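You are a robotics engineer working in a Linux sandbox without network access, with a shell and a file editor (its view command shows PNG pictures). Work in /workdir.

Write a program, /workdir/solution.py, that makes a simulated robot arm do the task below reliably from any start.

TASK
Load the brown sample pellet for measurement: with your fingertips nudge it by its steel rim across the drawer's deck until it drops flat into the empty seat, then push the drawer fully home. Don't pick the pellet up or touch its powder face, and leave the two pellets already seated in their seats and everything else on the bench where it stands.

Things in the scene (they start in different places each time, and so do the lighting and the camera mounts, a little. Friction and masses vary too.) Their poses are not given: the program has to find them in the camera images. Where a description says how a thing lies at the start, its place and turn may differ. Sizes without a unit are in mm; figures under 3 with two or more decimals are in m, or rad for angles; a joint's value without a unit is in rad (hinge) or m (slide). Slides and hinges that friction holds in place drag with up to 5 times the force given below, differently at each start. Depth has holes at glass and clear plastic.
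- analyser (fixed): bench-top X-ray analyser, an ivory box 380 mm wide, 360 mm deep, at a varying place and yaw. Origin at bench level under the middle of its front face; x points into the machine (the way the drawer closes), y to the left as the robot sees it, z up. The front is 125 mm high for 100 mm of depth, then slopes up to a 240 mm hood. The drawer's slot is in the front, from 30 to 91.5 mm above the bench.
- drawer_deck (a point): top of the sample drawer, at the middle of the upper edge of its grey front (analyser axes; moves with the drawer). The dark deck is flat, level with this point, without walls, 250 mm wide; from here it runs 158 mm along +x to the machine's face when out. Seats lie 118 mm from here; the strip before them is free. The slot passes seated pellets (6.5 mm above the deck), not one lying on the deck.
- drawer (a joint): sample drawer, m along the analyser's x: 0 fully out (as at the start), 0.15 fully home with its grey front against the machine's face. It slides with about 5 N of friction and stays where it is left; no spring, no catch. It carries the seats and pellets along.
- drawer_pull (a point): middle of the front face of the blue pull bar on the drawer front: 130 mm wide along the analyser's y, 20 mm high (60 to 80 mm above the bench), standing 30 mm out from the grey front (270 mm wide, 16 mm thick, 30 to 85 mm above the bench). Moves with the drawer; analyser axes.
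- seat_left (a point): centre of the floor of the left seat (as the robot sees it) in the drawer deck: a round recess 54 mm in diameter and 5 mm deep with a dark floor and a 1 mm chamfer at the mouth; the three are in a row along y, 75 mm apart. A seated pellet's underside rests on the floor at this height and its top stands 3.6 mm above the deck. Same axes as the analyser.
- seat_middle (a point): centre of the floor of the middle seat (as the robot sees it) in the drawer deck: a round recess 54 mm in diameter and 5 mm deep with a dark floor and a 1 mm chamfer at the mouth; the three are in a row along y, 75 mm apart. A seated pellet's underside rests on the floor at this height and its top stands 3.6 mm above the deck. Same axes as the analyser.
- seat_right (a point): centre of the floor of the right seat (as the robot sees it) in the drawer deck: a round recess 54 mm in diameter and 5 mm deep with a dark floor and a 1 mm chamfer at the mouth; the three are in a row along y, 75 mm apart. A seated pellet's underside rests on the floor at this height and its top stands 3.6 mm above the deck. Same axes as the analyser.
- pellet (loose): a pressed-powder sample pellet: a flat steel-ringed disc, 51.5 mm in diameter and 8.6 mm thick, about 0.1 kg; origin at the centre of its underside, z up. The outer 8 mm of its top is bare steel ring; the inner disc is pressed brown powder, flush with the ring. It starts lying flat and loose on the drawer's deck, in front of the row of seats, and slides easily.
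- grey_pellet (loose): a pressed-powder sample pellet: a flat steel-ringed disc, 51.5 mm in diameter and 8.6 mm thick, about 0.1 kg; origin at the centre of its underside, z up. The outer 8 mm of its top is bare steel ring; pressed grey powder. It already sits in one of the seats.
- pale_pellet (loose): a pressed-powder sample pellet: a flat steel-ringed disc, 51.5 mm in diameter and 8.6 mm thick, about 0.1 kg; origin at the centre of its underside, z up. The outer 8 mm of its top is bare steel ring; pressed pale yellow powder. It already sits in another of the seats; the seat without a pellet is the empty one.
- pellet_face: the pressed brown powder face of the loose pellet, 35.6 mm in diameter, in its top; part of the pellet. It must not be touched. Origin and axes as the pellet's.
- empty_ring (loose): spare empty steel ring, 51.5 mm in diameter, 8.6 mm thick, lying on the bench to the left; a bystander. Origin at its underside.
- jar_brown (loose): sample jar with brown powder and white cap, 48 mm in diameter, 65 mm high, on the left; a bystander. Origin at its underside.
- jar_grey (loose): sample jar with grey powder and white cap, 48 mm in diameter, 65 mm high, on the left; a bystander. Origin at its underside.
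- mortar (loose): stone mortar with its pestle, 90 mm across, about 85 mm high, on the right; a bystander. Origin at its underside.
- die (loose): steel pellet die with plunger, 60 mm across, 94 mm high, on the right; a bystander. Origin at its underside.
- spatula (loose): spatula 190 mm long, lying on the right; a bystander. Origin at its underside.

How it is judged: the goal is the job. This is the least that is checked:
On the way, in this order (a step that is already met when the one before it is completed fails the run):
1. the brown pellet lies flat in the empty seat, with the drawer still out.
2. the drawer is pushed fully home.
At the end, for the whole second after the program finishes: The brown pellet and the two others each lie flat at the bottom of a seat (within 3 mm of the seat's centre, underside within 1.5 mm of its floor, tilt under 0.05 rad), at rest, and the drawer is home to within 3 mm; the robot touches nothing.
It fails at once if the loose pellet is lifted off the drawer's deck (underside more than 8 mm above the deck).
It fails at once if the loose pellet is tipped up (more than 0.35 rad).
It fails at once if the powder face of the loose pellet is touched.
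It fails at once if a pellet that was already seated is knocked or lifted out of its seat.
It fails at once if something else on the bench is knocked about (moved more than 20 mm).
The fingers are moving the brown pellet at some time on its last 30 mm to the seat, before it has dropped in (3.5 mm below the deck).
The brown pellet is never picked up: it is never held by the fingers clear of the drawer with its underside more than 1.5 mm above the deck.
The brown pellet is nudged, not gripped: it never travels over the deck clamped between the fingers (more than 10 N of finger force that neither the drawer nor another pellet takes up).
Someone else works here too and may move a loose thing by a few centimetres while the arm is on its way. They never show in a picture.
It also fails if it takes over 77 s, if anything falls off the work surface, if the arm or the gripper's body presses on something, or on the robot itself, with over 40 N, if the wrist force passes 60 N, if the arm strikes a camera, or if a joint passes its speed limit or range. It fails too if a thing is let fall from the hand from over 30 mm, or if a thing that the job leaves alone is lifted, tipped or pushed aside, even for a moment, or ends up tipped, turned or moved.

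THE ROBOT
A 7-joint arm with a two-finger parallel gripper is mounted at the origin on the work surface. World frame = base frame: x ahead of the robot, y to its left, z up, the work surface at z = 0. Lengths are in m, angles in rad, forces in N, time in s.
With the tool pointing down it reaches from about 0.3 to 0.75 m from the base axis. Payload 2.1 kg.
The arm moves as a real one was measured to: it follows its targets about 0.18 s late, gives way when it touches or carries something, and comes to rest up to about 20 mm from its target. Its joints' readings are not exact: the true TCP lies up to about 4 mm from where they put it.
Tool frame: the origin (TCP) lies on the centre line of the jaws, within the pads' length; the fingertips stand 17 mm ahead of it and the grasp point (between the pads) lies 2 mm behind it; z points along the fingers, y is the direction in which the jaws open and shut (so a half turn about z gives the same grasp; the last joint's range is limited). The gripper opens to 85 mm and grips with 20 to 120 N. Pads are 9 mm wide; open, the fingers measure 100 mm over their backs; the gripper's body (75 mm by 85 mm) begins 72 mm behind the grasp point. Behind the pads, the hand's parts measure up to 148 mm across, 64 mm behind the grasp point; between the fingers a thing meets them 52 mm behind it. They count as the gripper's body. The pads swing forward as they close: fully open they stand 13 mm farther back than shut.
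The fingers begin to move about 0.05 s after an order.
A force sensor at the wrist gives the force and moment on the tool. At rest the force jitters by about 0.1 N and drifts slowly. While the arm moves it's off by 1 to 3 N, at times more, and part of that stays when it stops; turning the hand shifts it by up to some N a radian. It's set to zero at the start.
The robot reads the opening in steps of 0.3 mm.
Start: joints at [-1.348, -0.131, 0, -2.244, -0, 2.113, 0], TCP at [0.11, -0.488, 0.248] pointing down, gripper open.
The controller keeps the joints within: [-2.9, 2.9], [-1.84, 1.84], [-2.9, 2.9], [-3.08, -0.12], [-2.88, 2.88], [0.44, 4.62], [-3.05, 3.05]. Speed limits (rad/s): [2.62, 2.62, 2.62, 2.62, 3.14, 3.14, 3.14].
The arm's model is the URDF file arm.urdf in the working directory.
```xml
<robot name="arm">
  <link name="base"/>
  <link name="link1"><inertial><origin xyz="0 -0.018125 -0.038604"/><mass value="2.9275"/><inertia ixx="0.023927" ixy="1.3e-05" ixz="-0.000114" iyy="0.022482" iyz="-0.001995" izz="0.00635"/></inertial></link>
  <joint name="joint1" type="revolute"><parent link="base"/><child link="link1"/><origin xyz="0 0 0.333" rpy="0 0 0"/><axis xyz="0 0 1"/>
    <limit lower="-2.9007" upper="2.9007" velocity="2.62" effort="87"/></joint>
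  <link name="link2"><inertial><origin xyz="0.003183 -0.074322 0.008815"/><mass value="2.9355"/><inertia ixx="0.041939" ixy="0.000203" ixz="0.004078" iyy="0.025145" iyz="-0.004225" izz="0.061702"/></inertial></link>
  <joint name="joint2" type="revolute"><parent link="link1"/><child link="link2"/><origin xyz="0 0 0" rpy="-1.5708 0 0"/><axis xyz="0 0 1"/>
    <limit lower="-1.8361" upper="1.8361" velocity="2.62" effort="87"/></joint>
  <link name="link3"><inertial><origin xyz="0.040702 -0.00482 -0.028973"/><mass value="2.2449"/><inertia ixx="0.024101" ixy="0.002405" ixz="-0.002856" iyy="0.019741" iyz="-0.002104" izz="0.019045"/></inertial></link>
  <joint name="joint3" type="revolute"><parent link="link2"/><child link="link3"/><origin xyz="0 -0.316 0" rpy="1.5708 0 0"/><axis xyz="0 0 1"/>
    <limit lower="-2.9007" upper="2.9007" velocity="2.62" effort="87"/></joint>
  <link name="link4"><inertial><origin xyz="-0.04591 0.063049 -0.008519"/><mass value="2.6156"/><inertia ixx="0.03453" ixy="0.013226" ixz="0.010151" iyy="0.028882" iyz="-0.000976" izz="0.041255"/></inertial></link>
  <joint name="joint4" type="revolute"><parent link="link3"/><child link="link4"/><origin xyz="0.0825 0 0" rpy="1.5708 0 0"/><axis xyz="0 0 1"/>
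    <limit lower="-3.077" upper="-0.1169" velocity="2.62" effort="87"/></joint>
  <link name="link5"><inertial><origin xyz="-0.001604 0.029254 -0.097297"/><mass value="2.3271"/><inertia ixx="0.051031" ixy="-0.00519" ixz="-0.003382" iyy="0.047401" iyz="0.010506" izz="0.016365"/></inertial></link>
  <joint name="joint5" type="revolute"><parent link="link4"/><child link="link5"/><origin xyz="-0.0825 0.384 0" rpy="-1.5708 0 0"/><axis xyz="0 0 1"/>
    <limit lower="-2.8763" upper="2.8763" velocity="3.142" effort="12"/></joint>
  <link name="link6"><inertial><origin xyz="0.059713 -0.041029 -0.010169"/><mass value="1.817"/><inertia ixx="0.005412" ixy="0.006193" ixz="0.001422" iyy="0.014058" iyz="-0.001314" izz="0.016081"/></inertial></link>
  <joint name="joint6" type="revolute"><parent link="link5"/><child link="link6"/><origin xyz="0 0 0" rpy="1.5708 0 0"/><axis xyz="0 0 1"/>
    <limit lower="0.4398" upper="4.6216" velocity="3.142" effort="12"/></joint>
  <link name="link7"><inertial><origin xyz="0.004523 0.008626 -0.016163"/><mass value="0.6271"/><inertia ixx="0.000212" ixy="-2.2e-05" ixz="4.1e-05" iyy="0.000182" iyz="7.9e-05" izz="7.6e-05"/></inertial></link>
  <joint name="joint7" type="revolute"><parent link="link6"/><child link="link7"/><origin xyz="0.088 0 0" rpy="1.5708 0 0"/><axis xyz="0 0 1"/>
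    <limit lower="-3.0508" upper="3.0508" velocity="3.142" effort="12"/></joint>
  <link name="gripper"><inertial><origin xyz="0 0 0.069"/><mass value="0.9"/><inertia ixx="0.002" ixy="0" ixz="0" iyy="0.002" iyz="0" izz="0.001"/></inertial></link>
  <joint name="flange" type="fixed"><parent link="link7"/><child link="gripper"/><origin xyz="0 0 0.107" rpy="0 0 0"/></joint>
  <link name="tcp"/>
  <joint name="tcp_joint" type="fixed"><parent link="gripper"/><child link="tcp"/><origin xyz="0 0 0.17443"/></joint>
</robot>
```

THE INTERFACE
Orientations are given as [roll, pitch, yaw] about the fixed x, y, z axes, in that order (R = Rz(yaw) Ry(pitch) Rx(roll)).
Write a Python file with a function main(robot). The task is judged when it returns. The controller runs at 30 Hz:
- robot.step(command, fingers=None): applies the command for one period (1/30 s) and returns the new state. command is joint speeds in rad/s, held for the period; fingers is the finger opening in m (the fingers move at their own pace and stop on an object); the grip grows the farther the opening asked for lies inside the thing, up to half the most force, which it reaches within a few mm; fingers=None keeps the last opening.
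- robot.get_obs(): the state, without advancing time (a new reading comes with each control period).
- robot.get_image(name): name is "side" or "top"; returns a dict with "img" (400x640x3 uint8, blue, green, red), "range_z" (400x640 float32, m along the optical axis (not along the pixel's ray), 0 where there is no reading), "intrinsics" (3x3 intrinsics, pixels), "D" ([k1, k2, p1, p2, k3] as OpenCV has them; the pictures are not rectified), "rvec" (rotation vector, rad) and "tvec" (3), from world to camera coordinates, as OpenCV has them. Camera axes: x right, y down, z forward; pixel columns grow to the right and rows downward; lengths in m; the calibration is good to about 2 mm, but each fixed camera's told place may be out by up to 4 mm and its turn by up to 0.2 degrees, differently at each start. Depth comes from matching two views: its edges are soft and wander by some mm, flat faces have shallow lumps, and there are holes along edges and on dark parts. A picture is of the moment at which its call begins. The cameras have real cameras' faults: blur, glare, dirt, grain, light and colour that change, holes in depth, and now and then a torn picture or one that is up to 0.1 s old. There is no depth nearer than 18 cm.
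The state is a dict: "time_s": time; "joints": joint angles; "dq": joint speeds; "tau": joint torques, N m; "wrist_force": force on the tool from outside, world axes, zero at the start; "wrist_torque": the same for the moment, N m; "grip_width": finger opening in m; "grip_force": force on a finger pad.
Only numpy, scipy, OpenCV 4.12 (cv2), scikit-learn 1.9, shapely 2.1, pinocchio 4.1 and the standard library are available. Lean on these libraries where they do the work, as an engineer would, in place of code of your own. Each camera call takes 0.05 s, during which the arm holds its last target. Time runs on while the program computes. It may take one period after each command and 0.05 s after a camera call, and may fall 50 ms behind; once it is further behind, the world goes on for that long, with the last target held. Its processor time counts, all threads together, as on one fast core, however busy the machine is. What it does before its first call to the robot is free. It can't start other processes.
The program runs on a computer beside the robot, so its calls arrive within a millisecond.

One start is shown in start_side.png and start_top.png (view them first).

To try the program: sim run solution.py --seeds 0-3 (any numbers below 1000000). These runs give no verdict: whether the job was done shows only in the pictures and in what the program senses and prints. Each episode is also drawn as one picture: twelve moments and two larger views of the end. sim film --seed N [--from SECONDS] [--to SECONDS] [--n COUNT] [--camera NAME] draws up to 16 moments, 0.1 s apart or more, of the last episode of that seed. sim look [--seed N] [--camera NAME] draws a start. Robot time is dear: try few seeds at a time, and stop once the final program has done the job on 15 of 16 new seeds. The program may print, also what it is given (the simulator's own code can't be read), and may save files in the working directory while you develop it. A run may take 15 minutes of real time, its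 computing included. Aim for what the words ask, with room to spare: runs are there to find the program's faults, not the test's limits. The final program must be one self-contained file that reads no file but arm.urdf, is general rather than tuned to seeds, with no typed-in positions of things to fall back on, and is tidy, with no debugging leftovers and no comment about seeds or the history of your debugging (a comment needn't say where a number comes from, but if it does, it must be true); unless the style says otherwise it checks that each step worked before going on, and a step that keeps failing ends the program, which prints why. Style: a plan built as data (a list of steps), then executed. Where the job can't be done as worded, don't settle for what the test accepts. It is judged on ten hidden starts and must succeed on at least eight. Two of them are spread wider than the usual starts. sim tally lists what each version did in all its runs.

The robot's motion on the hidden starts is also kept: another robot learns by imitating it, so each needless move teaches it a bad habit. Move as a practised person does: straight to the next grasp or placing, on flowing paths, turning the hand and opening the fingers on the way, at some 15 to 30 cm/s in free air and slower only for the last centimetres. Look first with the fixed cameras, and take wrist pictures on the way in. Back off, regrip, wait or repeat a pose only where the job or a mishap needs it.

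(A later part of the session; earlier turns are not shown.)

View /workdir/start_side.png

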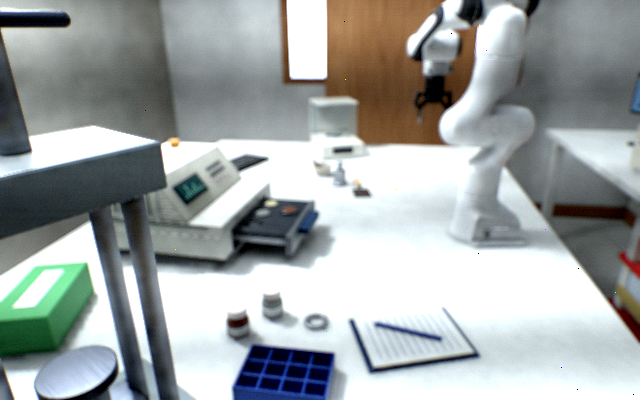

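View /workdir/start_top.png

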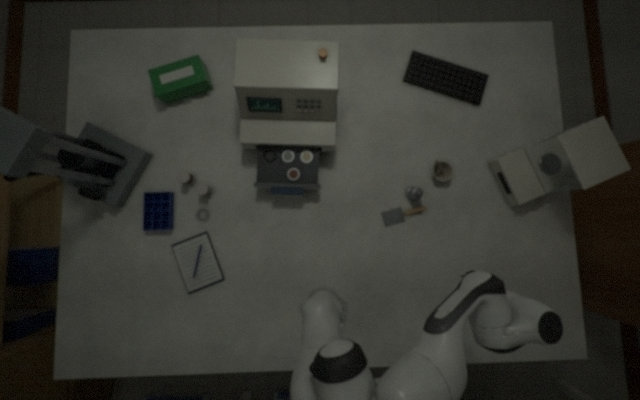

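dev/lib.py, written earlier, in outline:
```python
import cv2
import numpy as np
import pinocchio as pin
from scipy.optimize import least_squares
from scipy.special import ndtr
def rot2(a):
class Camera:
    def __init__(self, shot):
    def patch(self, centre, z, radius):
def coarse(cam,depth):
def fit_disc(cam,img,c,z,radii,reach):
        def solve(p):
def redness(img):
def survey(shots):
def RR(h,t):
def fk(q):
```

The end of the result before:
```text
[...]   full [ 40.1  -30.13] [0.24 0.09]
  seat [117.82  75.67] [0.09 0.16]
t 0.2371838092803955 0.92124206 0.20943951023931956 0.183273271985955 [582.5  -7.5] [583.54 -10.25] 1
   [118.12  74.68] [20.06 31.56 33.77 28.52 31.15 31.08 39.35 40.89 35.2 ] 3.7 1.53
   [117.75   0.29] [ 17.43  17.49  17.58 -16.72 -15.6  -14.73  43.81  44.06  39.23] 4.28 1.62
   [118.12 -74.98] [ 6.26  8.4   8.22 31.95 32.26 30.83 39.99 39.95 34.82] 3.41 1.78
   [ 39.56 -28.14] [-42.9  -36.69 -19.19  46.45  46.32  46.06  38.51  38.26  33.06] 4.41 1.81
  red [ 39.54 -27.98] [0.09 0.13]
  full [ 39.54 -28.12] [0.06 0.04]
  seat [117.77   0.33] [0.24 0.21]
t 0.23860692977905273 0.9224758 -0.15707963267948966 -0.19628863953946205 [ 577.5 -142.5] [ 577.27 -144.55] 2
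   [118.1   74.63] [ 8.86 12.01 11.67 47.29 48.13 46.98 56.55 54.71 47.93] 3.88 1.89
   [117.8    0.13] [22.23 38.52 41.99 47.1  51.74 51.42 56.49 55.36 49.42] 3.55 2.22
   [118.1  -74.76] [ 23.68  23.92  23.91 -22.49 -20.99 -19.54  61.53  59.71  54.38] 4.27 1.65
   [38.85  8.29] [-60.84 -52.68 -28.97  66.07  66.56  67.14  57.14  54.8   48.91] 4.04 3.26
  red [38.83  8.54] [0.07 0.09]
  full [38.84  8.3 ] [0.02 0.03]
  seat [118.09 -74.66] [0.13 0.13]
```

```bash
cd /workdir; cat dev/lib.py > dev/id.py; cat >> dev/id.py <<'E'
import pickle
def main(robot):
    s=survey([robot.get_image('top') for _ in range(3)])
    log=[];pics=[]
    o=robot.get_obs(); st={'q':o['joints'].copy()}; st['q']=np.array([-1.348,-0.131,0,-2.244,0,2.113,0])
    def go(q,tag):
        o=robot.step((q-st['q'])*30,.030); st['q']=q; log.append(dict(o,qc=q,tag=tag)); return o
    S=lambda u:u**3*(10-15*u+6*u*u)
    b=s['b'][0]; d=s['C'][s['e']]-b; h=np.arctan2(d[1],d[0]); d=np.r_[d/np.linalg.norm(d),0]; R=RR(h,np.radians(30))
    p=np.r_[b,.135]-d*.036
    q0=st['q']; q1=ik(p,R,np.array([0,-0.131,0,-2.244,0,2.113,0]),100,1)
    for i in range(90): go(q0+(q1-q0)*S((i+1)/90),'fly')
    def hold(n,tag):
        for i in range(n): go(st['q'],tag)
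    def line(a,b,n,tag):
        for i in range(n): go(ik(a+(b-a)*(i+1)/n,R,st['q']),tag)
        return b
    hold(25,'h');pics.append(robot.get_image('top'))
    p=line(p,p+d*.08,60,'fwd');hold(20,'h');pics.append(robot.get_image('top'))
    p=line(p,p-d*.08,60,'back');hold(20,'h')
    p=line(p,p-[0,0,.02],20,'down');hold(15,'h')
    f0=robot.get_obs()['wrist_force']
    for i in range(150):
        p=p-[0,0,.0005];o=go(ik(p,R,st['q']),'touch')
        if o['wrist_force'][2]-f0[2]>6:break
    hold(15,'h');pics.append(robot.get_image('top'));pics.append(robot.get_image('side'))
    p=line(p,p+[0,0,.02],60,'up');hold(10,'h')
    pickle.dump((log,pics),open('data/id.pkl','wb'))
E
sim run dev/id.py --seeds 0; ls pics
cat > dev/a1.py <<'E'
import sys;sys.path.insert(0,'dev')
from lib import *
import pickle
np.set_printoptions(precision=1,suppress=True,linewidth=200)
log,pics=pickle.load(open('data/id.pkl','rb'))
for l in log[60::4]:
    print('%.2f %-5s'%(l['time_s'],l['tag']),fk(l['qc'])[0]*1e3,fk(l['joints'])[0]*1e3,(l['qc']-l['joints'])*1e3,l['wrist_force'])
cv2.imwrite('pics/v.png',np.hstack([cv2.resize(p['img'][110:260,280:400],None,fx=5,fy=5,interpolation=cv2.INTER_CUBIC) for p in pics[:3]]))
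E
python3 dev/a1.py
```

View /workdir/pics/v.png

```text
seed 0: ran (17.32 s, 0.21 s of it while the program computed)
  peaks (forces smoothed over 0.04 s; joint_speed as a share of its limit): {'wrist_N': 10.28, 'joint_speed': 0.35}
seed 0 drawn, picture: /workdir/pics/film_5_0.png
1 run
film_5_0.png
v.png
2.39 fly   [ 449.9 -219.7  155.3] [ 424.4 -270.2  162.6] [ 96.2 -11.8  10.4 -49.3 -99.3  65.7 172.1] [-1.2 -1.1 -3.3]
2.52 fly   [ 463.8 -182.4  149.4] [ 445.7 -229.5  155.7] [ 83.3 -12.2   8.2 -44.4 -89.2  59.8 152.6] [-2.1 -0.6 -2.8]
2.66 fly   [ 472.6 -150.5  144.5] [ 460.8 -191.4  149.2] [ 68.6 -12.5   6.  -38.4 -77.5  52.7 130.4] [-1.1 -0.1 -3. ]
2.79 fly   [ 477.7 -125.2  140.5] [ 470.5 -158.2  143.5] [ 52.9 -12.8   3.9 -32.  -65.   44.9 106.7] [-1.   0.2 -3.7]
2.92 fly   [ 480.3 -107.4  137.7] [ 476.1 -131.5  138.8] [ 37.2 -13.    1.8 -25.7 -52.5  36.9  83.1] [-0.5 -0.3 -3.3]
3.06 fly   [481.5 -96.6 136. ] [ 478.9 -112.   135.3] [ 22.6 -13.1   0.2 -19.7 -40.8  29.3  61.5] [-1.  -0.2 -2.5]
3.19 fly   [481.9 -91.7 135.2] [480.2 -99.8 133.1] [ 10.6 -13.2  -0.9 -14.9 -31.   22.6  43.7] [-1.7 -0.8 -2.8]
3.33 fly   [482.  -90.6 135. ] [480.7 -93.9 132. ] [  2.7 -13.2  -1.3 -11.6 -24.4  17.8  32.1] [-1.5 -0.8 -3. ]
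3.46 h     [482.  -90.6 135. ] [480.9 -92.5 131.7] [  0.6 -13.2  -1.3 -10.5 -21.9  15.4  28.6] [-2.1 -0.6 -2.7]
3.59 h     [482.  -90.6 135. ] [481.  -92.4 131.7] [  0.6 -13.2  -1.3 -10.5 -21.8  15.1  28.6] [-2.1 -0.6 -2.9]
3.73 h     [482.  -90.6 135. ] [481.  -92.4 131.7] [  0.6 -13.2  -1.3 -10.5 -21.7  15.1  28.6] [-2.3 -0.8 -2.8]
3.86 h     [482.  -90.6 135. ] [481.  -92.4 131.7] [  0.6 -13.2  -1.3 -10.5 -21.8  15.1  28.6] [-2.1 -0.8 -2.7]
3.99 h     [482.  -90.6 135. ] [481.  -92.4 131.7] [  0.6 -13.2  -1.3 -10.5 -21.7  15.1  28.6] [-1.9 -0.5 -2.8]
4.12 h     [482.  -90.6 135. ] [481.  -92.4 131.7] [  0.6 -13.2  -1.3 -10.5 -21.8  15.1  28.6] [-2.1 -0.7 -2.8]
4.31 fwd   [483.4 -92.8 135. ] [481.  -92.4 131.7] [ -2.3  -8.9  -4.1  -6.1 -24.2  17.1  25.5] [-2.  -0.8 -3.1]
4.44 fwd   [486.3 -97.3 135. ] [481.  -92.4 131.7] [ -8.1  -0.   -9.7   2.7 -27.8  21.2  19.1] [-1.9 -0.8 -2.9]
4.58 fwd   [ 489.1 -101.8  135. ] [481.2 -93.3 131.9] [-13.7   8.8 -13.3  11.6 -29.3  24.2  12.6] [-1.9 -0.5 -3.1]
4.71 fwd   [ 492.  -106.3  135. ] [481.5 -96.4 132.2] [-16.5  17.6 -13.3  20.7 -28.4  24.    6. ] [-1.8 -0.7 -2.5]
4.84 fwd   [ 494.9 -110.8  135. ] [ 481.9 -100.8  132.9] [-16.2  26.5 -12.8  29.5 -26.3  22.5  -0.8] [-1.8 -0.6 -2.8]
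4.97 fwd   [ 497.7 -115.3  135. ] [ 483.4 -105.4  133.9] [-15.9  33.1 -12.5  35.  -24.2  22.1  -7.7] [-1.9 -0.9 -3.3]
5.11 fwd   [ 500.6 -119.8  135. ] [ 486.  -109.6  134.3] [-16.2  35.5 -12.7  36.9 -22.3  22.5 -14.8] [-2.3 -0.8 -3. ]
5.24 fwd   [ 503.4 -124.3  135. ] [ 488.8 -113.6  134.2] [-16.5  35.3 -12.9  37.3 -20.4  22.7 -22.1] [-1.4 -1.  -2.7]
5.38 fwd   [ 506.3 -128.8  135. ] [ 491.8 -117.8  133.8] [-16.6  34.3 -12.9  37.2 -18.2  22.7 -29.3] [-1.6 -0.2 -2.7]
5.51 fwd   [ 509.1 -133.3  135. ] [ 494.7 -122.1  133.6] [-16.6  33.6 -12.8  37.2 -17.   22.8 -33.2] [-1.6 -1.  -2.8]
5.64 fwd   [ 512.  -137.8  135. ] [ 497.6 -126.4  133.5] [-16.4  33.3 -12.6  37.3 -16.5  22.8 -34. ] [-1.9 -0.6 -3. ]
5.78 fwd   [ 514.9 -142.3  135. ] [ 500.5 -130.9  133.6] [-16.2  33.4 -12.3  37.4 -16.1  22.7 -34.2] [-1.5 -0.8 -2.6]
5.91 fwd   [ 517.7 -146.9  135. ] [ 503.4 -135.4  133.5] [-16.   33.4 -11.9  37.7 -15.6  22.6 -34.3] [-1.3 -0.9 -2.7]
6.04 fwd   [ 520.6 -151.4  135. ] [ 506.3 -139.7  133.5] [-15.9  33.4 -11.6  37.9 -15.2  22.5 -34.4] [-1.3 -0.6 -2.7]
6.17 fwd   [ 523.4 -155.9  135. ] [ 509.1 -144.1  133.5] [-15.8  33.3 -11.4  38.1 -14.8  22.4 -34.6] [-1.6 -0.6 -2.3]
6.31 h     [ 524.9 -158.1  135. ] [ 512.  -148.5  133.4] [-13.5  28.6  -8.9  33.  -14.6  20.9 -30.4] [-2.  -0.7 -3. ]
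6.44 h     [ 524.9 -158.1  135. ] [ 514.3 -152.1  133.2] [-10.   20.3  -5.4  24.3 -14.5  18.5 -24.1] [-1.6 -0.8 -2.9]
6.58 h     [ 524.9 -158.1  135. ] [ 515.2 -152.9  132.6] [ -9.2  16.1  -4.4  20.8 -14.3  17.9 -22.9] [-1.6 -0.6 -2.8]
6.71 h     [ 524.9 -158.1  135. ] [ 515.3 -152.9  132.4] [ -9.3  15.3  -4.4  20.4 -14.1  17.6 -23. ] [-1.8 -0.4 -2.8]
6.84 h     [ 524.9 -158.1  135. ] [ 515.4 -152.9  132.4] [ -9.2  15.4  -4.4  20.3 -14.   17.5 -23. ] [-1.7 -0.4 -2.7]
7.03 back  [ 523.4 -155.9  135. ] [ 515.4 -152.8  132.4] [ -7.1  10.6  -2.3  15.  -14.1  16.  -18.7] [-1.6 -0.4 -2.8]
7.16 back  [ 520.6 -151.4  135. ] [ 515.4 -152.9  132.4] [ -2.7   1.3   2.2   4.5 -13.6  12.9 -10.4] [-1.6 -0.3 -2.5]
7.29 back  [ 517.7 -146.9  135. ] [ 515.6 -152.4  132.5] [  1.7  -8.    5.9  -5.9 -12.5   9.6  -2.2] [-1.8 -0.6 -3. ]
7.42 back  [ 514.9 -142.3  135. ] [ 516.2 -149.9  132.4] [  5.1 -17.3   6.7 -16.  -11.8   6.4   5.8] [-1.7 -0.8 -3. ]
7.56 back  [ 512.  -137.8  135. ] [ 516.2 -145.5  131.3] [  6.  -26.5   7.1 -23.7 -10.7   3.2  13.7] [-1.1 -0.4 -2.7]
7.69 back  [ 509.1 -133.3  135. ] [ 515.  -140.7  129.2] [  6.6 -35.7   7.7 -29.1  -9.3  -0.2  21.4] [-1.5 -0.3 -2.7]
7.83 back  [ 506.3 -128.8  135. ] [ 513.4 -136.2  127.1] [  7.6 -43.8   8.5 -33.3  -7.5  -3.7  28.7] [-1.4 -0.6 -3.1]
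7.96 back  [ 503.4 -124.3  135. ] [ 511.4 -131.7  126.3] [  8.6 -47.6   9.3 -35.2  -5.3  -7.2  31.5] [-1.9 -0.9 -2.9]
8.09 back  [ 500.6 -119.8  135. ] [ 509.2 -126.9  126.4] [  9.3 -48.3   9.9 -35.1  -2.8 -10.7  31.6] [-1.6 -0.3 -2.5]
8.22 back  [ 497.7 -115.3  135. ] [ 506.7 -121.9  126.6] [ 10.  -47.9  10.3 -34.1  -0.  -14.4  30.7] [-2.  -0.7 -2.2]
8.36 back  [ 494.9 -110.8  135. ] [ 504.2 -117.1  126.7] [ 10.8 -47.6  10.9 -33.    3.2 -18.1  29.5] [-1.8 -1.7 -2.6]
8.49 back  [ 492.  -106.3  135. ] [ 501.8 -112.3  126.7] [ 11.6 -47.7  11.5 -32.2   6.8 -21.9  28.2] [-1.5 -0.7 -2.6]
8.62 back  [ 489.1 -101.8  135. ] [ 499.2 -107.7  126.7] [ 12.5 -48.1  12.1 -31.5  10.7 -24.9  26.7] [-1.7 -1.6 -3.2]
8.76 back  [486.3 -97.3 135. ] [ 496.5 -103.3  126.7] [ 13.1 -48.4  12.6 -31.2  15.  -25.7  24.7] [-0.8 -0.5 -2.9]
8.89 back  [483.4 -92.8 135. ] [493.8 -99.  126.8] [ 13.5 -48.5  12.8 -31.1  19.5 -26.   22.4] [-1.9 -0.9 -2.8]
9.03 h     [482.  -90.6 135. ] [491.1 -94.7 127. ] [ 11.  -44.3  10.3 -26.7  21.9 -24.1  17. ] [-2.  -1.3 -2.5]
9.16 h     [482.  -90.6 135. ] [488.8 -91.3 127.2] [  6.5 -36.7   5.9 -19.3  20.7 -20.9  11.1] [-1.6 -0.3 -2.7]
9.29 h     [482.  -90.6 135. ] [487.9 -90.7 127.7] [  5.7 -32.9   5.  -16.1  20.3 -20.2  10.1] [-1.5 -1.  -2.6]
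9.43 h     [482.  -90.6 135. ] [487.8 -90.7 127.8] [  5.7 -32.3   4.9 -15.7  20.1 -19.9  10.1] [-1.6 -0.8 -2.5]
9.56 h     [482.  -90.6 135. ] [487.8 -90.7 127.8] [  5.7 -32.3   4.9 -15.8  20.1 -19.8  10.1] [-1.4 -0.6 -2.5]
9.69 down  [482.  -90.6 133. ] [487.8 -90.7 127.8] [  4.  -27.    5.5 -15.3  11.6 -16.9  18.3] [-1.4 -0.6 -2.6]
9.82 down  [482.  -90.6 129. ] [487.3 -90.7 127.4] [  0.6 -16.2   6.7 -13.5  -5.5 -11.3  32.6] [-1.2 -0.9 -2.5]
9.96 down  [482.  -90.6 125. ] [485.4 -90.5 125.9] [ -2.6  -5.3   7.6  -8.7 -23.   -5.9  43.3] [-1.8 -1.2 -2.6]
10.09 down  [482.  -90.6 121. ] [483.3 -90.2 124. ] [ -5.5   5.7   7.8  -2.9 -38.6  -0.9  51.8] [-1.5 -0.5 -2.5]
10.22 down  [482.  -90.6 117. ] [481.7 -90.4 122.3] [ -8.4  15.8   8.1   2.3 -43.2   3.9  53.7] [-1.9 -0.5 -2.6]
10.36 h     [482.  -90.6 115. ] [480.6 -90.7 119.5] [ -9.7  15.5   8.3   4.2 -35.1   6.3  44.4] [-1.5 -1.3 -2.4]
10.49 h     [482.  -90.6 115. ] [479.4 -90.7 116. ] [ -9.6   7.7   8.3   4.1 -24.    6.2  31.9] [-1.6 -0.8 -3.1]
10.62 h     [482.  -90.6 115. ] [478.7 -90.5 114.4] [ -9.6   4.2   8.3   4.2 -22.7   6.2  29.7] [-1.6 -0.7 -2.6]
10.76 h     [482.  -90.6 115. ] [478.7 -90.5 114.3] [ -9.6   3.9   8.3   4.2 -22.7   6.2  29.7] [-1.6 -0.9 -2.5]
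10.89 touch [482.  -90.6 113.5] [478.7 -90.5 114.2] [-10.6   8.2   8.5   4.9 -29.5   7.9  36.3] [-1.5 -0.8 -2.2]
11.03 touch [482.  -90.6 111.5] [478.8 -90.7 114.2] [-11.8  13.4   8.6   5.9 -34.   10.1  40.8] [-1.5 -0.7 -2.4]
11.16 touch [482.  -90.6 109.5] [478.5 -90.9 113.1] [-12.9  16.3   8.7   7.  -34.7  12.3  41.2] [-2.1 -0.6 -2.9]
11.29 touch [482.  -90.6 107.5] [477.9 -90.9 111. ] [-14.1  17.2   8.8   8.1 -34.9  14.3  40.7] [-2.2 -1.  -3. ]
11.43 touch [482.  -90.6 105.5] [477.1 -90.9 108.7] [-15.1  17.8   8.8   9.3 -35.2  16.3  40.1] [-1.6 -1.1 -3.3]
11.56 touch [482.  -90.6 103.5] [476.4 -91.  106.6] [-16.1  18.7   8.8  10.5 -35.5  18.2  39.6] [-1.8 -0.7 -2.6]
11.69 touch [482.  -90.6 101.5] [475.8 -90.9 104.6] [-17.   19.8   8.8  11.7 -35.9  19.5  39.2] [-1.8 -1.  -2.4]
11.82 touch [482.  -90.6  99.5] [475.4 -90.6 102.7] [-17.9  20.9   8.6  13.1 -36.2  19.9  38.8] [-1.5 -0.8 -2.6]
11.96 touch [482.  -90.6  97.5] [475.  -90.3 100.6] [-18.7  22.    8.4  14.5 -36.6  20.1  38.4] [-0.8 -0.8 -3. ]
12.09 touch [482.  -90.6  95.5] [474.6 -90.   98.6] [-19.   23.    8.2  15.9 -36.8  20.   38.1] [-1.1 -0.7 -2.8]
12.22 touch [482.  -90.6  93.5] [474.1 -90.   96.5] [-18.8  23.9   7.9  17.4 -36.9  19.6  38. ] [-1.7 -0.5 -2.7]
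12.36 touch [482.  -90.6  91.5] [473.6 -90.   94.4] [-18.4  24.9   7.6  18.9 -37.1  19.2  38.1] [-1.6 -0.4 -2.8]
12.49 touch [482.  -90.6  89.5] [473.1 -89.9  92.4] [-18.   26.    7.2  20.4 -37.2  18.8  38. ] [-1.4 -0.3 -2.5]
12.62 touch [482.  -90.6  87.5] [472.6 -89.8  90.4] [-17.8  27.1   6.9  22.  -37.4  18.5  37.9] [-1.5 -0.6 -2.8]
12.76 touch [482.  -90.6  85.5] [472.2 -89.8  88.4] [-17.4  28.1   6.5  23.3 -37.5  18.3  37.8] [-1.6 -0.5 -2.5]
12.89 touch [482.  -90.6  83.5] [472.5 -89.9  87.6] [-17.5  31.2   6.   24.1 -38.1  18.9  38.4] [-4.1  0.4  0.4]
13.03 touch [482.  -90.6  81.5] [472.7 -89.9  87.6] [-17.8  36.7   5.4  25.8 -40.1  20.   40.6] [-6.2  1.2  2.3]
13.16 h     [482.  -90.6  80.5] [472.9 -90.   87.5] [-18.   39.1   4.8  26.6 -37.2  20.6  37.9] [-7.7  1.6  4.2]
13.29 h     [482.  -90.6  80.5] [473.  -90.   87.4] [-18.   38.7   4.6  26.7 -31.8  20.6  32.5] [-8.1  1.5  4.2]
13.43 h     [482.  -90.6  80.5] [473.  -90.   87.4] [-18.   38.6   4.6  26.7 -31.1  20.7  31.8] [-8.4  1.7  4.4]
13.56 h     [482.  -90.6  80.5] [473.  -90.   87.4] [-18.   38.7   4.6  26.7 -31.1  20.6  31.8] [-8.4  1.5  4.4]
13.79 up    [482.  -90.6  81.5] [473.1 -90.   87.5] [-17.8  35.7   4.9  25.8 -26.2  20.   27.1] [-8.5  1.7  4.2]
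13.93 up    [482.  -90.6  82.8] [473.1 -90.   87.5] [-17.6  31.7   5.3  24.6 -19.9  19.1  20.9] [-8.3  1.6  4.6]
14.06 up    [482.  -90.6  84.2] [473.1 -90.   87.4] [-17.4  27.7   5.6  23.5 -13.4  18.3  14.7] [-8.4  1.7  4.4]
14.19 up    [482.  -90.6  85.5] [473.1 -90.   87.5] [-17.1  23.7   5.8  22.3  -7.   17.4   8.5] [-8.4  1.5  4.4]
14.32 up    [482.  -90.6  86.8] [473.1 -90.   87.4] [-16.8  19.7   6.2  21.3  -0.5  16.5   2.3] [-8.2  1.7  4.2]
14.46 up    [482.  -90.6  88.2] [473.1 -90.   87.4] [-16.5  15.6   6.4  20.1   5.9  15.6  -3.9] [-8.3  1.5  4.3]
14.59 up    [482.  -90.6  89.5] [473.1 -90.   87.4] [-16.1  11.7   6.7  19.1  12.3  14.6 -10. ] [-8.4  1.7  4.1]
14.72 up    [482.  -90.6  90.8] [473.1 -90.   87.4] [-15.8   7.7   6.9  18.1  18.7  13.6 -16.3] [-8.4  1.5  4.2]
14.86 up    [482.  -90.6  92.2] [473.  -90.   87.5] [-15.4   3.9   7.2  17.   23.2  12.6 -22.3] [-7.7  0.9  3.1]
14.99 up    [482.  -90.6  93.5] [472.9 -89.9  87.5] [-15.    0.3   7.4  16.   26.   11.5 -28.5] [-5.9  0.2  1.7]
15.12 up    [482.  -90.6  94.8] [473.  -89.8  87.6] [-14.5  -3.5   7.6  14.7  28.6  10.5 -34.7] [-4.3 -0.8 -0.6]
15.26 up    [482.  -90.6  96.2] [474.6 -89.9  88.8] [-14.   -7.5   7.7  10.7  31.8   9.4 -40.9] [-1.7 -0.9 -2.8]
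15.39 up    [482.  -90.6  97.5] [476.1 -89.9  89.9] [-13.5 -11.4   7.9   6.7  34.    8.3 -46.9] [-1.6 -1.1 -2.9]
15.53 up    [482.  -90.6  98.8] [476.6 -89.8  90.2] [-13.  -15.3   8.    4.6  35.1   7.1 -50.2] [-1.9 -1.  -3.2]
15.66 up    [482.  -90.6 100.2] [476.9 -89.7  90.5] [-12.4 -19.2   8.1   2.7  35.5   6.  -51.1] [-1.1 -0.9 -3.4]
15.79 h     [482.  -90.6 100.5] [477.2 -89.6  90.8] [-12.3 -19.9   8.1   1.6  31.1   5.6 -46.9] [-1.1 -0.5 -3.2]
15.93 h     [482.  -90.6 100.5] [477.5 -89.6  91.3] [-12.2 -19.    8.1   1.2  28.5   5.6 -44.1] [-1.6 -0.4 -3.3]
```

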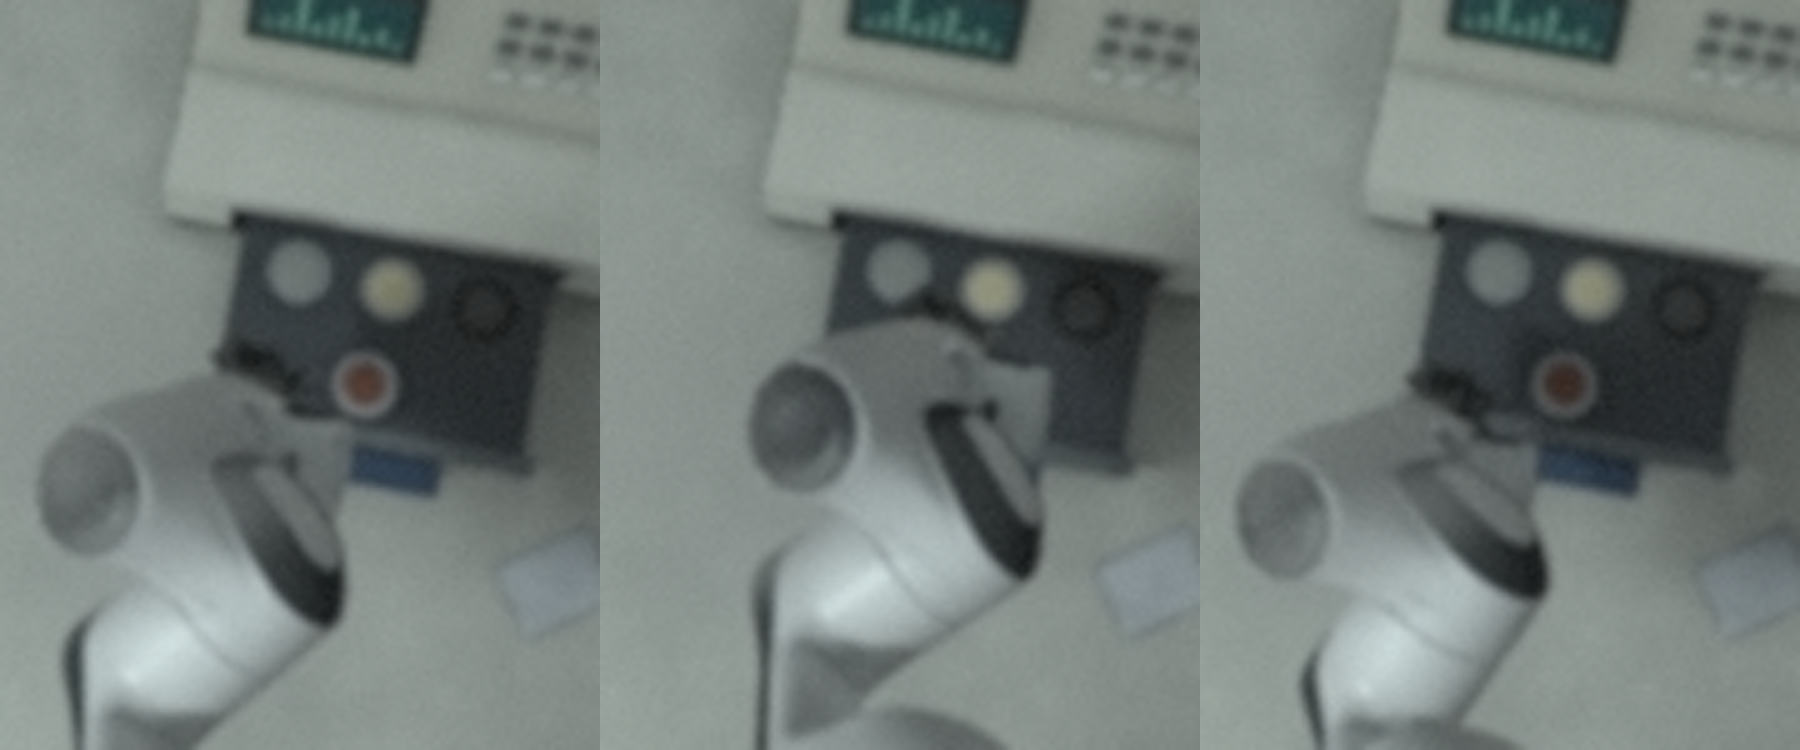

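```bash
cd /workdir; cat > dev/a2.py <<'E'
import sys;sys.path.insert(0,'dev')
from lib import *
import pickle
np.set_printoptions(precision=3,suppress=True,linewidth=200)
log,pics=pickle.load(open('data/id.pkl','rb'))
G=lambda k:np.array([l[k] for l in log])
t,q,qc,dq,tau=G('time_s'),G('joints'),G('qc'),G('dq'),G('tau')
n=np.searchsorted(t,12.7)
g=np.array([pin.computeGeneralizedGravity(model,data,x).copy() for x in q])
vc=np.vstack([np.zeros(7),np.diff(qc,axis=0)*30])
acc=np.gradient(dq,axis=0)*30
Ma=np.array([pin.rnea(model,data,q[i],dq[i],acc[i]).copy() for i in range(len(q))])-g
print(np.diag(pin.crba(model,data,q[200])))
for j in range(7):
    e=(qc-q)[:n,j]
    A=np.c_[e,vc[:n,j],dq[:n,j],np.ones(n),np.tanh(dq[:n,j]/.005)];k=np.linalg.lstsq(A,(tau-g)[:n,j],rcond=None)[0]
    print(j,'tau',k,(A@k-(tau-g)[:n,j]).std())
    m=abs(dq[:n,j])>.01
    A=np.c_[dq[:n,j],np.sign(dq[:n,j]),np.ones(n),Ma[:n,j],acc[:n,j]][m];k=np.linalg.lstsq(A,e[m],rcond=None)[0]
    print('   e',k,(A@k-e[m]).std())
np.set_printoptions(precision=1)
for i in list(range(0,30,1))+list(range(113,145)): print(i,(qc-q)[i,[0,1,3,5]]*1e3,vc[i,[0,1,3,5]]*1e3,dq[i,[0,1,3,5]]*1e3,(tau-g)[i]*10)
E
python3 dev/a2.py
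```

```text
[1.08  1.586 1.054 1.13  0.033 0.067 0.001]
0 tau [ 51.971   3.817 -11.563  -0.035   0.347] 0.19980115629659112
   e [ 0.16   0.007 -0.003 -0.002  0.02 ] 0.0013890238785749965
1 tau [ 37.559  -2.189 -13.363  -0.607   0.627] 0.3183243444879939
   e [ 0.373  0.015 -0.009  0.053 -0.031] 0.005064005474145133
2 tau [ 63.329  14.89  -15.441  -0.132   0.113] 0.32366598391087786
   e [ 0.104  0.006 -0.002  0.006 -0.001] 0.0016457117252818914
3 tau [40.662 -0.873 -6.165  0.68   0.239] 0.2815568128268921
   e [ 0.246  0.014  0.005 -0.041  0.046] 0.004743457935063116
4 tau [39.542 -2.612 -3.744  0.063 -0.027] 0.13563008637542415
   e [ 0.163  0.011 -0.011 -0.008  0.012] 0.003038602596540294
5 tau [31.227 -3.018 -2.556  0.13  -0.022] 0.0612424423281981
   e [ 0.175  0.019 -0.001  0.013  0.011] 0.0008071498997818575
6 tau [18.033 -1.646 -1.44   0.011  0.063] 0.10727910293739597
   e [ 0.17   0.024  0.    -2.156  0.017] 0.004784279010675453
0 [-0.   0.9  2.8  0.4] [0. 0. 0. 0.] [ 0.2 -0.5 -0.5 -0.2] [-0.  -2.3 -0.4  3.8  0.7  0.7  0.1]
1 [0.1 0.9 2.8 0.5] [ 3.1 -0.  -1.1  1.5] [ 0.6 -0.6  1.1 -1.8] [-0.2 -2.2  0.4  3.4 -0.1  1.   0.3]
2 [0.4 0.9 2.7 0.7] [ 8.2 -0.1 -2.9  3.9] [-0.2  1.3  0.1 -1.9] [-0.3 -2.   0.3  3.6 -0.6  0.2 -0.3]
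3 [0.9 0.9 2.5 0.9] [15.6 -0.1 -5.4  7.4] [0.3 0.1 1.1 0.5] [-0.1 -2.2  0.1  3.9 -0.1  1.   0.4]
4 [1.8 0.9 2.2 1.3] [25.2 -0.2 -8.8 11.9] [ 0.2  1.7 -1.1 -1.1] [ 0.6 -2.2  0.4  3.1 -0.1  1.1  0.5]
5 [3.  0.9 1.8 1.9] [ 36.7  -0.2 -12.8  17.4] [0.1 0.7 1.1 0.8] [ 1.6 -1.9  1.   3.4 -0.2  1.4  0.9]
6 [4.6 0.8 1.2 2.7] [ 50.1  -0.3 -17.4  23.7] [-0.3  0.5  0.5 -0.6] [ 2.2 -2.2  2.1  3.2 -1.1  1.6  0.7]
7 [6.8 0.8 0.4 3.7] [ 65.   -0.4 -22.6  30.8] [-0.3 -0.  -0.1 -0.8] [ 4.6 -1.6  3.3  3.2 -0.7  1.3  0.9]
8 [ 9.5  0.8 -0.4  5. ] [ 81.5  -0.5 -28.4  38.6] [ 1.  -0.2 -2.  -0.6] [ 7.1 -1.7  5.8  2.6 -0.5  0.5  1.2]
9 [12.7  0.8 -1.6  6.5] [ 99.3  -0.7 -34.6  47. ] [ 6.   0.3 -1.7 -0.6] [ 9.  -0.8  7.   2.1 -1.7  2.   1.8]
10 [16.3  0.8 -2.9  8.4] [118.3  -0.8 -41.2  56. ] [16.8 -0.3 -5.   0. ] [10.7 -0.8  8.8  1.2 -2.5  2.   1.9]
11 [20.2  0.8 -4.2 10.6] [138.4  -0.9 -48.1  65.5] [31.6  0.5 -7.7  1. ] [12.6 -0.9 10.6  1.7 -3.8  2.6  3.3]
12 [24.2  0.7 -5.8 13.1] [159.3  -1.1 -55.4  75.4] [ 49.4   0.6 -10.5   0.8] [13.6 -0.6 11.7  1.3 -4.6  3.5  3.5]
13 [28.2  0.7 -7.5 15.9] [181.   -1.2 -63.   85.7] [ 68.7   0.5 -14.9   0.6] [14.4  0.2 12.9  0.5 -5.8  3.8  5.3]
14 [32.4  0.6 -9.3 19.2] [203.4  -1.4 -70.8  96.3] [ 91.3  -0.3 -18.2  -0.4] [15.8 -0.4 15.   1.  -8.1  4.7  5.5]
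15 [ 36.5   0.6 -11.2  22.8] [226.3  -1.5 -78.7 107.1] [116.8  -0.5 -22.8  -0.6] [17.  -0.5 15.5  0.4 -9.4  5.8  5.9]
16 [ 40.5   0.5 -13.3  26.6] [249.6  -1.7 -86.9 118.1] [142.3   0.2 -27.5   5.8] [18.3 -0.  17.8  0.8 -9.2  6.4  5.8]
17 [ 44.5   0.5 -15.4  30.5] [273.2  -1.8 -95.1 129.3] [167.1   0.1 -35.8  26.5] [19.2  0.1 18.5 -0.2 -9.1  6.2  6. ]
18 [ 48.4   0.4 -17.5  33.9] [ 297.    -2.  -103.3  140.5] [191.3  -0.1 -46.3  50.7] [20.1  0.6 18.9 -0.6 -9.4  6.6  5.6]
19 [ 52.4   0.3 -19.5  36.9] [ 320.8   -2.1 -111.6  151.8] [215.6   0.4 -56.8  73.4] [19.6  1.6 19.9 -1.4 -8.9  6.2  5.3]
20 [ 56.5   0.2 -21.4  39.4] [ 344.5   -2.3 -119.9  163. ] [241.6  -0.3 -67.2  94.2] [20.   1.4 19.5 -1.3 -9.2  6.   5.7]
21 [ 60.3   0.1 -23.3  41.8] [ 368.1   -2.4 -128.1  174.2] [265.3  -1.3 -78.1 112.2] [19.8  2.4 20.  -1.4 -8.7  6.1  5.5]
22 [ 64.1   0.  -25.   44. ] [ 391.5   -2.6 -136.2  185.2] [290.3   0.3 -88.5 126.9] [19.8  2.7 19.  -1.2 -9.5  6.7  5.5]
23 [ 67.9  -0.  -26.7  46.1] [ 414.5   -2.8 -144.2  196.1] [315.9   0.8 -96.7 140.3] [19.7  2.1 19.1 -1.6 -9.1  6.2  5.5]
24 [ 71.7  -0.1 -28.4  48. ] [ 437.    -2.9 -152.1  206.8] [ 340.     1.1 -106.4  154.2] [19.5  2.6 18.1 -1.7 -8.7  6.   5.5]
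25 [ 75.3  -0.3 -30.   49.9] [ 459.1   -3.1 -159.7  217.3] [ 363.9    2.1 -113.5  165. ] [18.9  2.9 18.4 -1.4 -9.2  6.5  5.2]
26 [ 78.9  -0.5 -31.7  51.8] [ 480.6   -3.2 -167.2  227.4] [ 387.6    2.7 -121.9  178.8] [19.7  2.7 18.2 -1.1 -9.1  6.1  4.7]
27 [ 82.4  -0.8 -33.3  53.6] [ 501.3   -3.3 -174.4  237.2] [ 411.3    5.7 -129.5  189.6] [17.9  2.3 18.  -1.8 -9.4  5.8  5.8]
28 [ 85.8  -1.1 -34.9  55.3] [ 521.4   -3.5 -181.4  246.7] [ 434.3    7.4 -136.7  199.9] [17.9  2.4 17.7 -1.1 -9.1  6.2  5.5]
29 [ 89.1  -1.4 -36.5  57. ] [ 540.6   -3.6 -188.1  255.8] [ 455.9    8.4 -143.9  211.4] [18.3  1.3 18.  -1.5 -9.6  6.2  5.3]
113 [  0.6 -13.2 -10.5  15.1] [0. 0. 0. 0.] [-0.1 -0.3 -0.2  0.3] [  2.9 -11.4   2.1   0.8  -7.4   5.7   4.9]
114 [  0.5 -13.2 -10.5  15.1] [0. 0. 0. 0.] [-0.8  0.2 -0.9  0.4] [  2.7 -11.    1.5   0.7  -7.4   6.6   5. ]
115 [ -0.9 -11.   -8.3  16.1] [-44.1  65.4  65.   30.6] [-0.2 -0.3 -0.1  0.5] [  2.3 -11.8   1.1   0.5  -7.3   6.1   5. ]
116 [-2.3 -8.9 -6.1 17.1] [-43.8  65.5  65.3  30.4] [ 0.7  0.2 -0.9  0. ] [  3.2 -11.2   1.7   0.5  -7.3   6.4   5.3]
117 [-3.8 -6.6 -4.  18.1] [-43.6  65.6  65.6  30.3] [-0.   0.2  0.2  0.3] [ -0.1 -10.5  -1.1   2.1  -7.2   6.7   5.1]
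118 [-5.3 -4.5 -1.8 19.1] [-43.3  65.8  65.8  30.2] [ 0.  -0.3 -0.7  0.1] [-2.3 -9.5 -3.2  3.8 -7.6  6.2  5.1]
119 [-6.7 -2.3  0.4 20.1] [-43.   65.9  66.1  30. ] [-0.3 -0.4  0.8 -0.5] [-5.2 -9.3 -6.5  5.4 -7.3  6.1  5.1]
120 [-8.1 -0.   2.7 21.2] [-42.7  66.   66.4  29.9] [0.3 0.2 0.3 0.3] [-7.5 -9.4 -9.2  7.5 -6.8  6.8  4.7]
121 [-9.5  2.2  4.9 22.1] [-42.5  66.1  66.7  29.7] [ 0.1  0.1 -0.4  0.8] [ -9.8  -8.2 -11.4   9.   -7.3   6.4   4.3]
122 [-10.9   4.3   7.1  23. ] [-42.2  66.2  67.   29.6] [ 0.2  0.1 -0.   6. ] [-11.9  -8.  -12.4  10.8  -8.    6.1   4.3]
123 [-12.3   6.6   9.4  23.7] [-41.9  66.3  67.2  29.4] [ 0.2 -0.2  0.6 11.6] [-13.   -7.  -13.2  12.8  -7.5   6.3   3.8]
124 [-13.7   8.8  11.6  24.2] [-41.7  66.4  67.5  29.3] [-2.8 -0.5 -0.9 17.6] [-14.   -5.5 -13.3  13.3  -6.6   6.4   4.4]
125 [-14.9  11.   13.9  24.4] [-41.4  66.5  67.8  29.2] [-10.9   0.1   0.1  24. ] [-14.   -5.6 -13.   15.1  -7.    6.6   3.2]
126 [-15.7  13.2  16.1  24.5] [-41.2  66.6  68.1  29. ] [-21.1  -0.   -0.1  31.2] [-14.   -4.4 -12.3  16.2  -7.7   6.    3.2]
127 [-16.2  15.5  18.4  24.3] [-40.9  66.7  68.3  28.9] [-29.    0.5  -0.3  35.2] [-13.4  -3.3 -12.   17.3  -7.2   6.3   3.2]
128 [-16.5  17.6  20.7  24. ] [-40.7  66.8  68.6  28.7] [-36.1  -0.3  -0.2  39.5] [-12.7  -3.4 -11.3  18.3  -7.3   6.3   2.2]
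129 [-16.6  19.9  23.   23.7] [-40.4  66.9  68.9  28.6] [-41.5  -0.6  -0.3  41.4] [-11.9  -2.2 -10.7  20.   -7.5   6.8   2.1]
130 [-16.5  22.1  25.2  23.2] [-40.2  67.   69.1  28.5] [-42.9   0.3   1.8  41.7] [-11.5  -1.2 -10.2  21.1  -7.1   6.1   1.4]
131 [-16.4  24.4  27.5  22.8] [-39.9  67.1  69.4  28.3] [-44.5   0.6   5.4  39. ] [-10.9   0.1 -10.1  21.5  -7.6   6.4   0.8]
132 [-16.2  26.5  29.5  22.5] [-39.7  67.2  69.7  28.2] [-43.9   2.9  12.1  36.2] [-10.4   1.1  -9.3  21.9  -7.    6.9   0.8]
133 [-16.1  28.6  31.3  22.3] [-39.4  67.3  69.9  28.1] [-43.7   9.4  20.7  33.2] [-10.1   1.8  -9.   21.5  -7.1   7.    0.3]
134 [-16.   30.4  32.8  22.1] [-39.2  67.4  70.2  27.9] [-41.9  17.6  29.   29.2] [-11.    2.6  -9.2  21.1  -7.5   6.8  -0.1]
135 [-15.9  31.9  34.   22.2] [-39.   67.4  70.4  27.8] [-39.4  26.6  37.3  28.3] [-10.    2.6  -8.9  21.3  -7.5   7.   -0.5]
136 [-15.9  33.1  35.   22.1] [-38.7  67.5  70.7  27.7] [-38.3  35.1  45.5  26.8] [-10.1   3.4  -9.2  20.8  -7.4   6.5  -0.6]
137 [-16.   34.1  35.7  22.2] [-38.5  67.6  71.   27.5] [-37.1  43.   51.8  25.2] [-10.1   2.9  -9.8  20.5  -7.5   6.3  -1. ]
138 [-16.   34.8  36.3  22.2] [-38.3  67.7  71.2  27.4] [-35.9  50.7  56.4  24.2] [-10.4   2.7  -9.6  20.2  -7.3   6.7  -1.2]
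139 [-16.   35.3  36.7  22.3] [-38.1  67.8  71.5  27.3] [-35.2  56.8  61.8  24.1] [-10.9   2.8 -10.1  20.2  -7.2   6.8  -2.1]
140 [-16.2  35.5  36.9  22.5] [-37.9  67.9  71.7  27.1] [-35.4  63.3  64.9  24.6] [-11.2   2.1 -10.5  19.9  -7.2   7.3  -2.4]
141 [-16.2  35.6  37.1  22.5] [-37.6  68.   72.   27. ] [-35.3  66.9  68.5  24.9] [-11.    2.   -9.6  19.9  -7.3   7.   -2.7]
142 [-16.3  35.6  37.2  22.6] [-37.4  68.   72.2  26.9] [-35.3  70.8  69.5  25.5] [-11.    1.1  -9.7  19.9  -7.7   6.6  -3.4]
143 [-16.4  35.5  37.3  22.7] [-37.2  68.1  72.4  26.7] [-35.3  72.9  71.3  26.1] [-10.7   1.   -9.2  20.   -7.5   6.4  -3.4]
144 [-16.5  35.3  37.3  22.7] [-37.   68.2  72.7  26.6] [-35.6  75.1  71.   25.3] [-11.1   0.8  -9.5  19.4  -7.7   5.3  -4.5]
```

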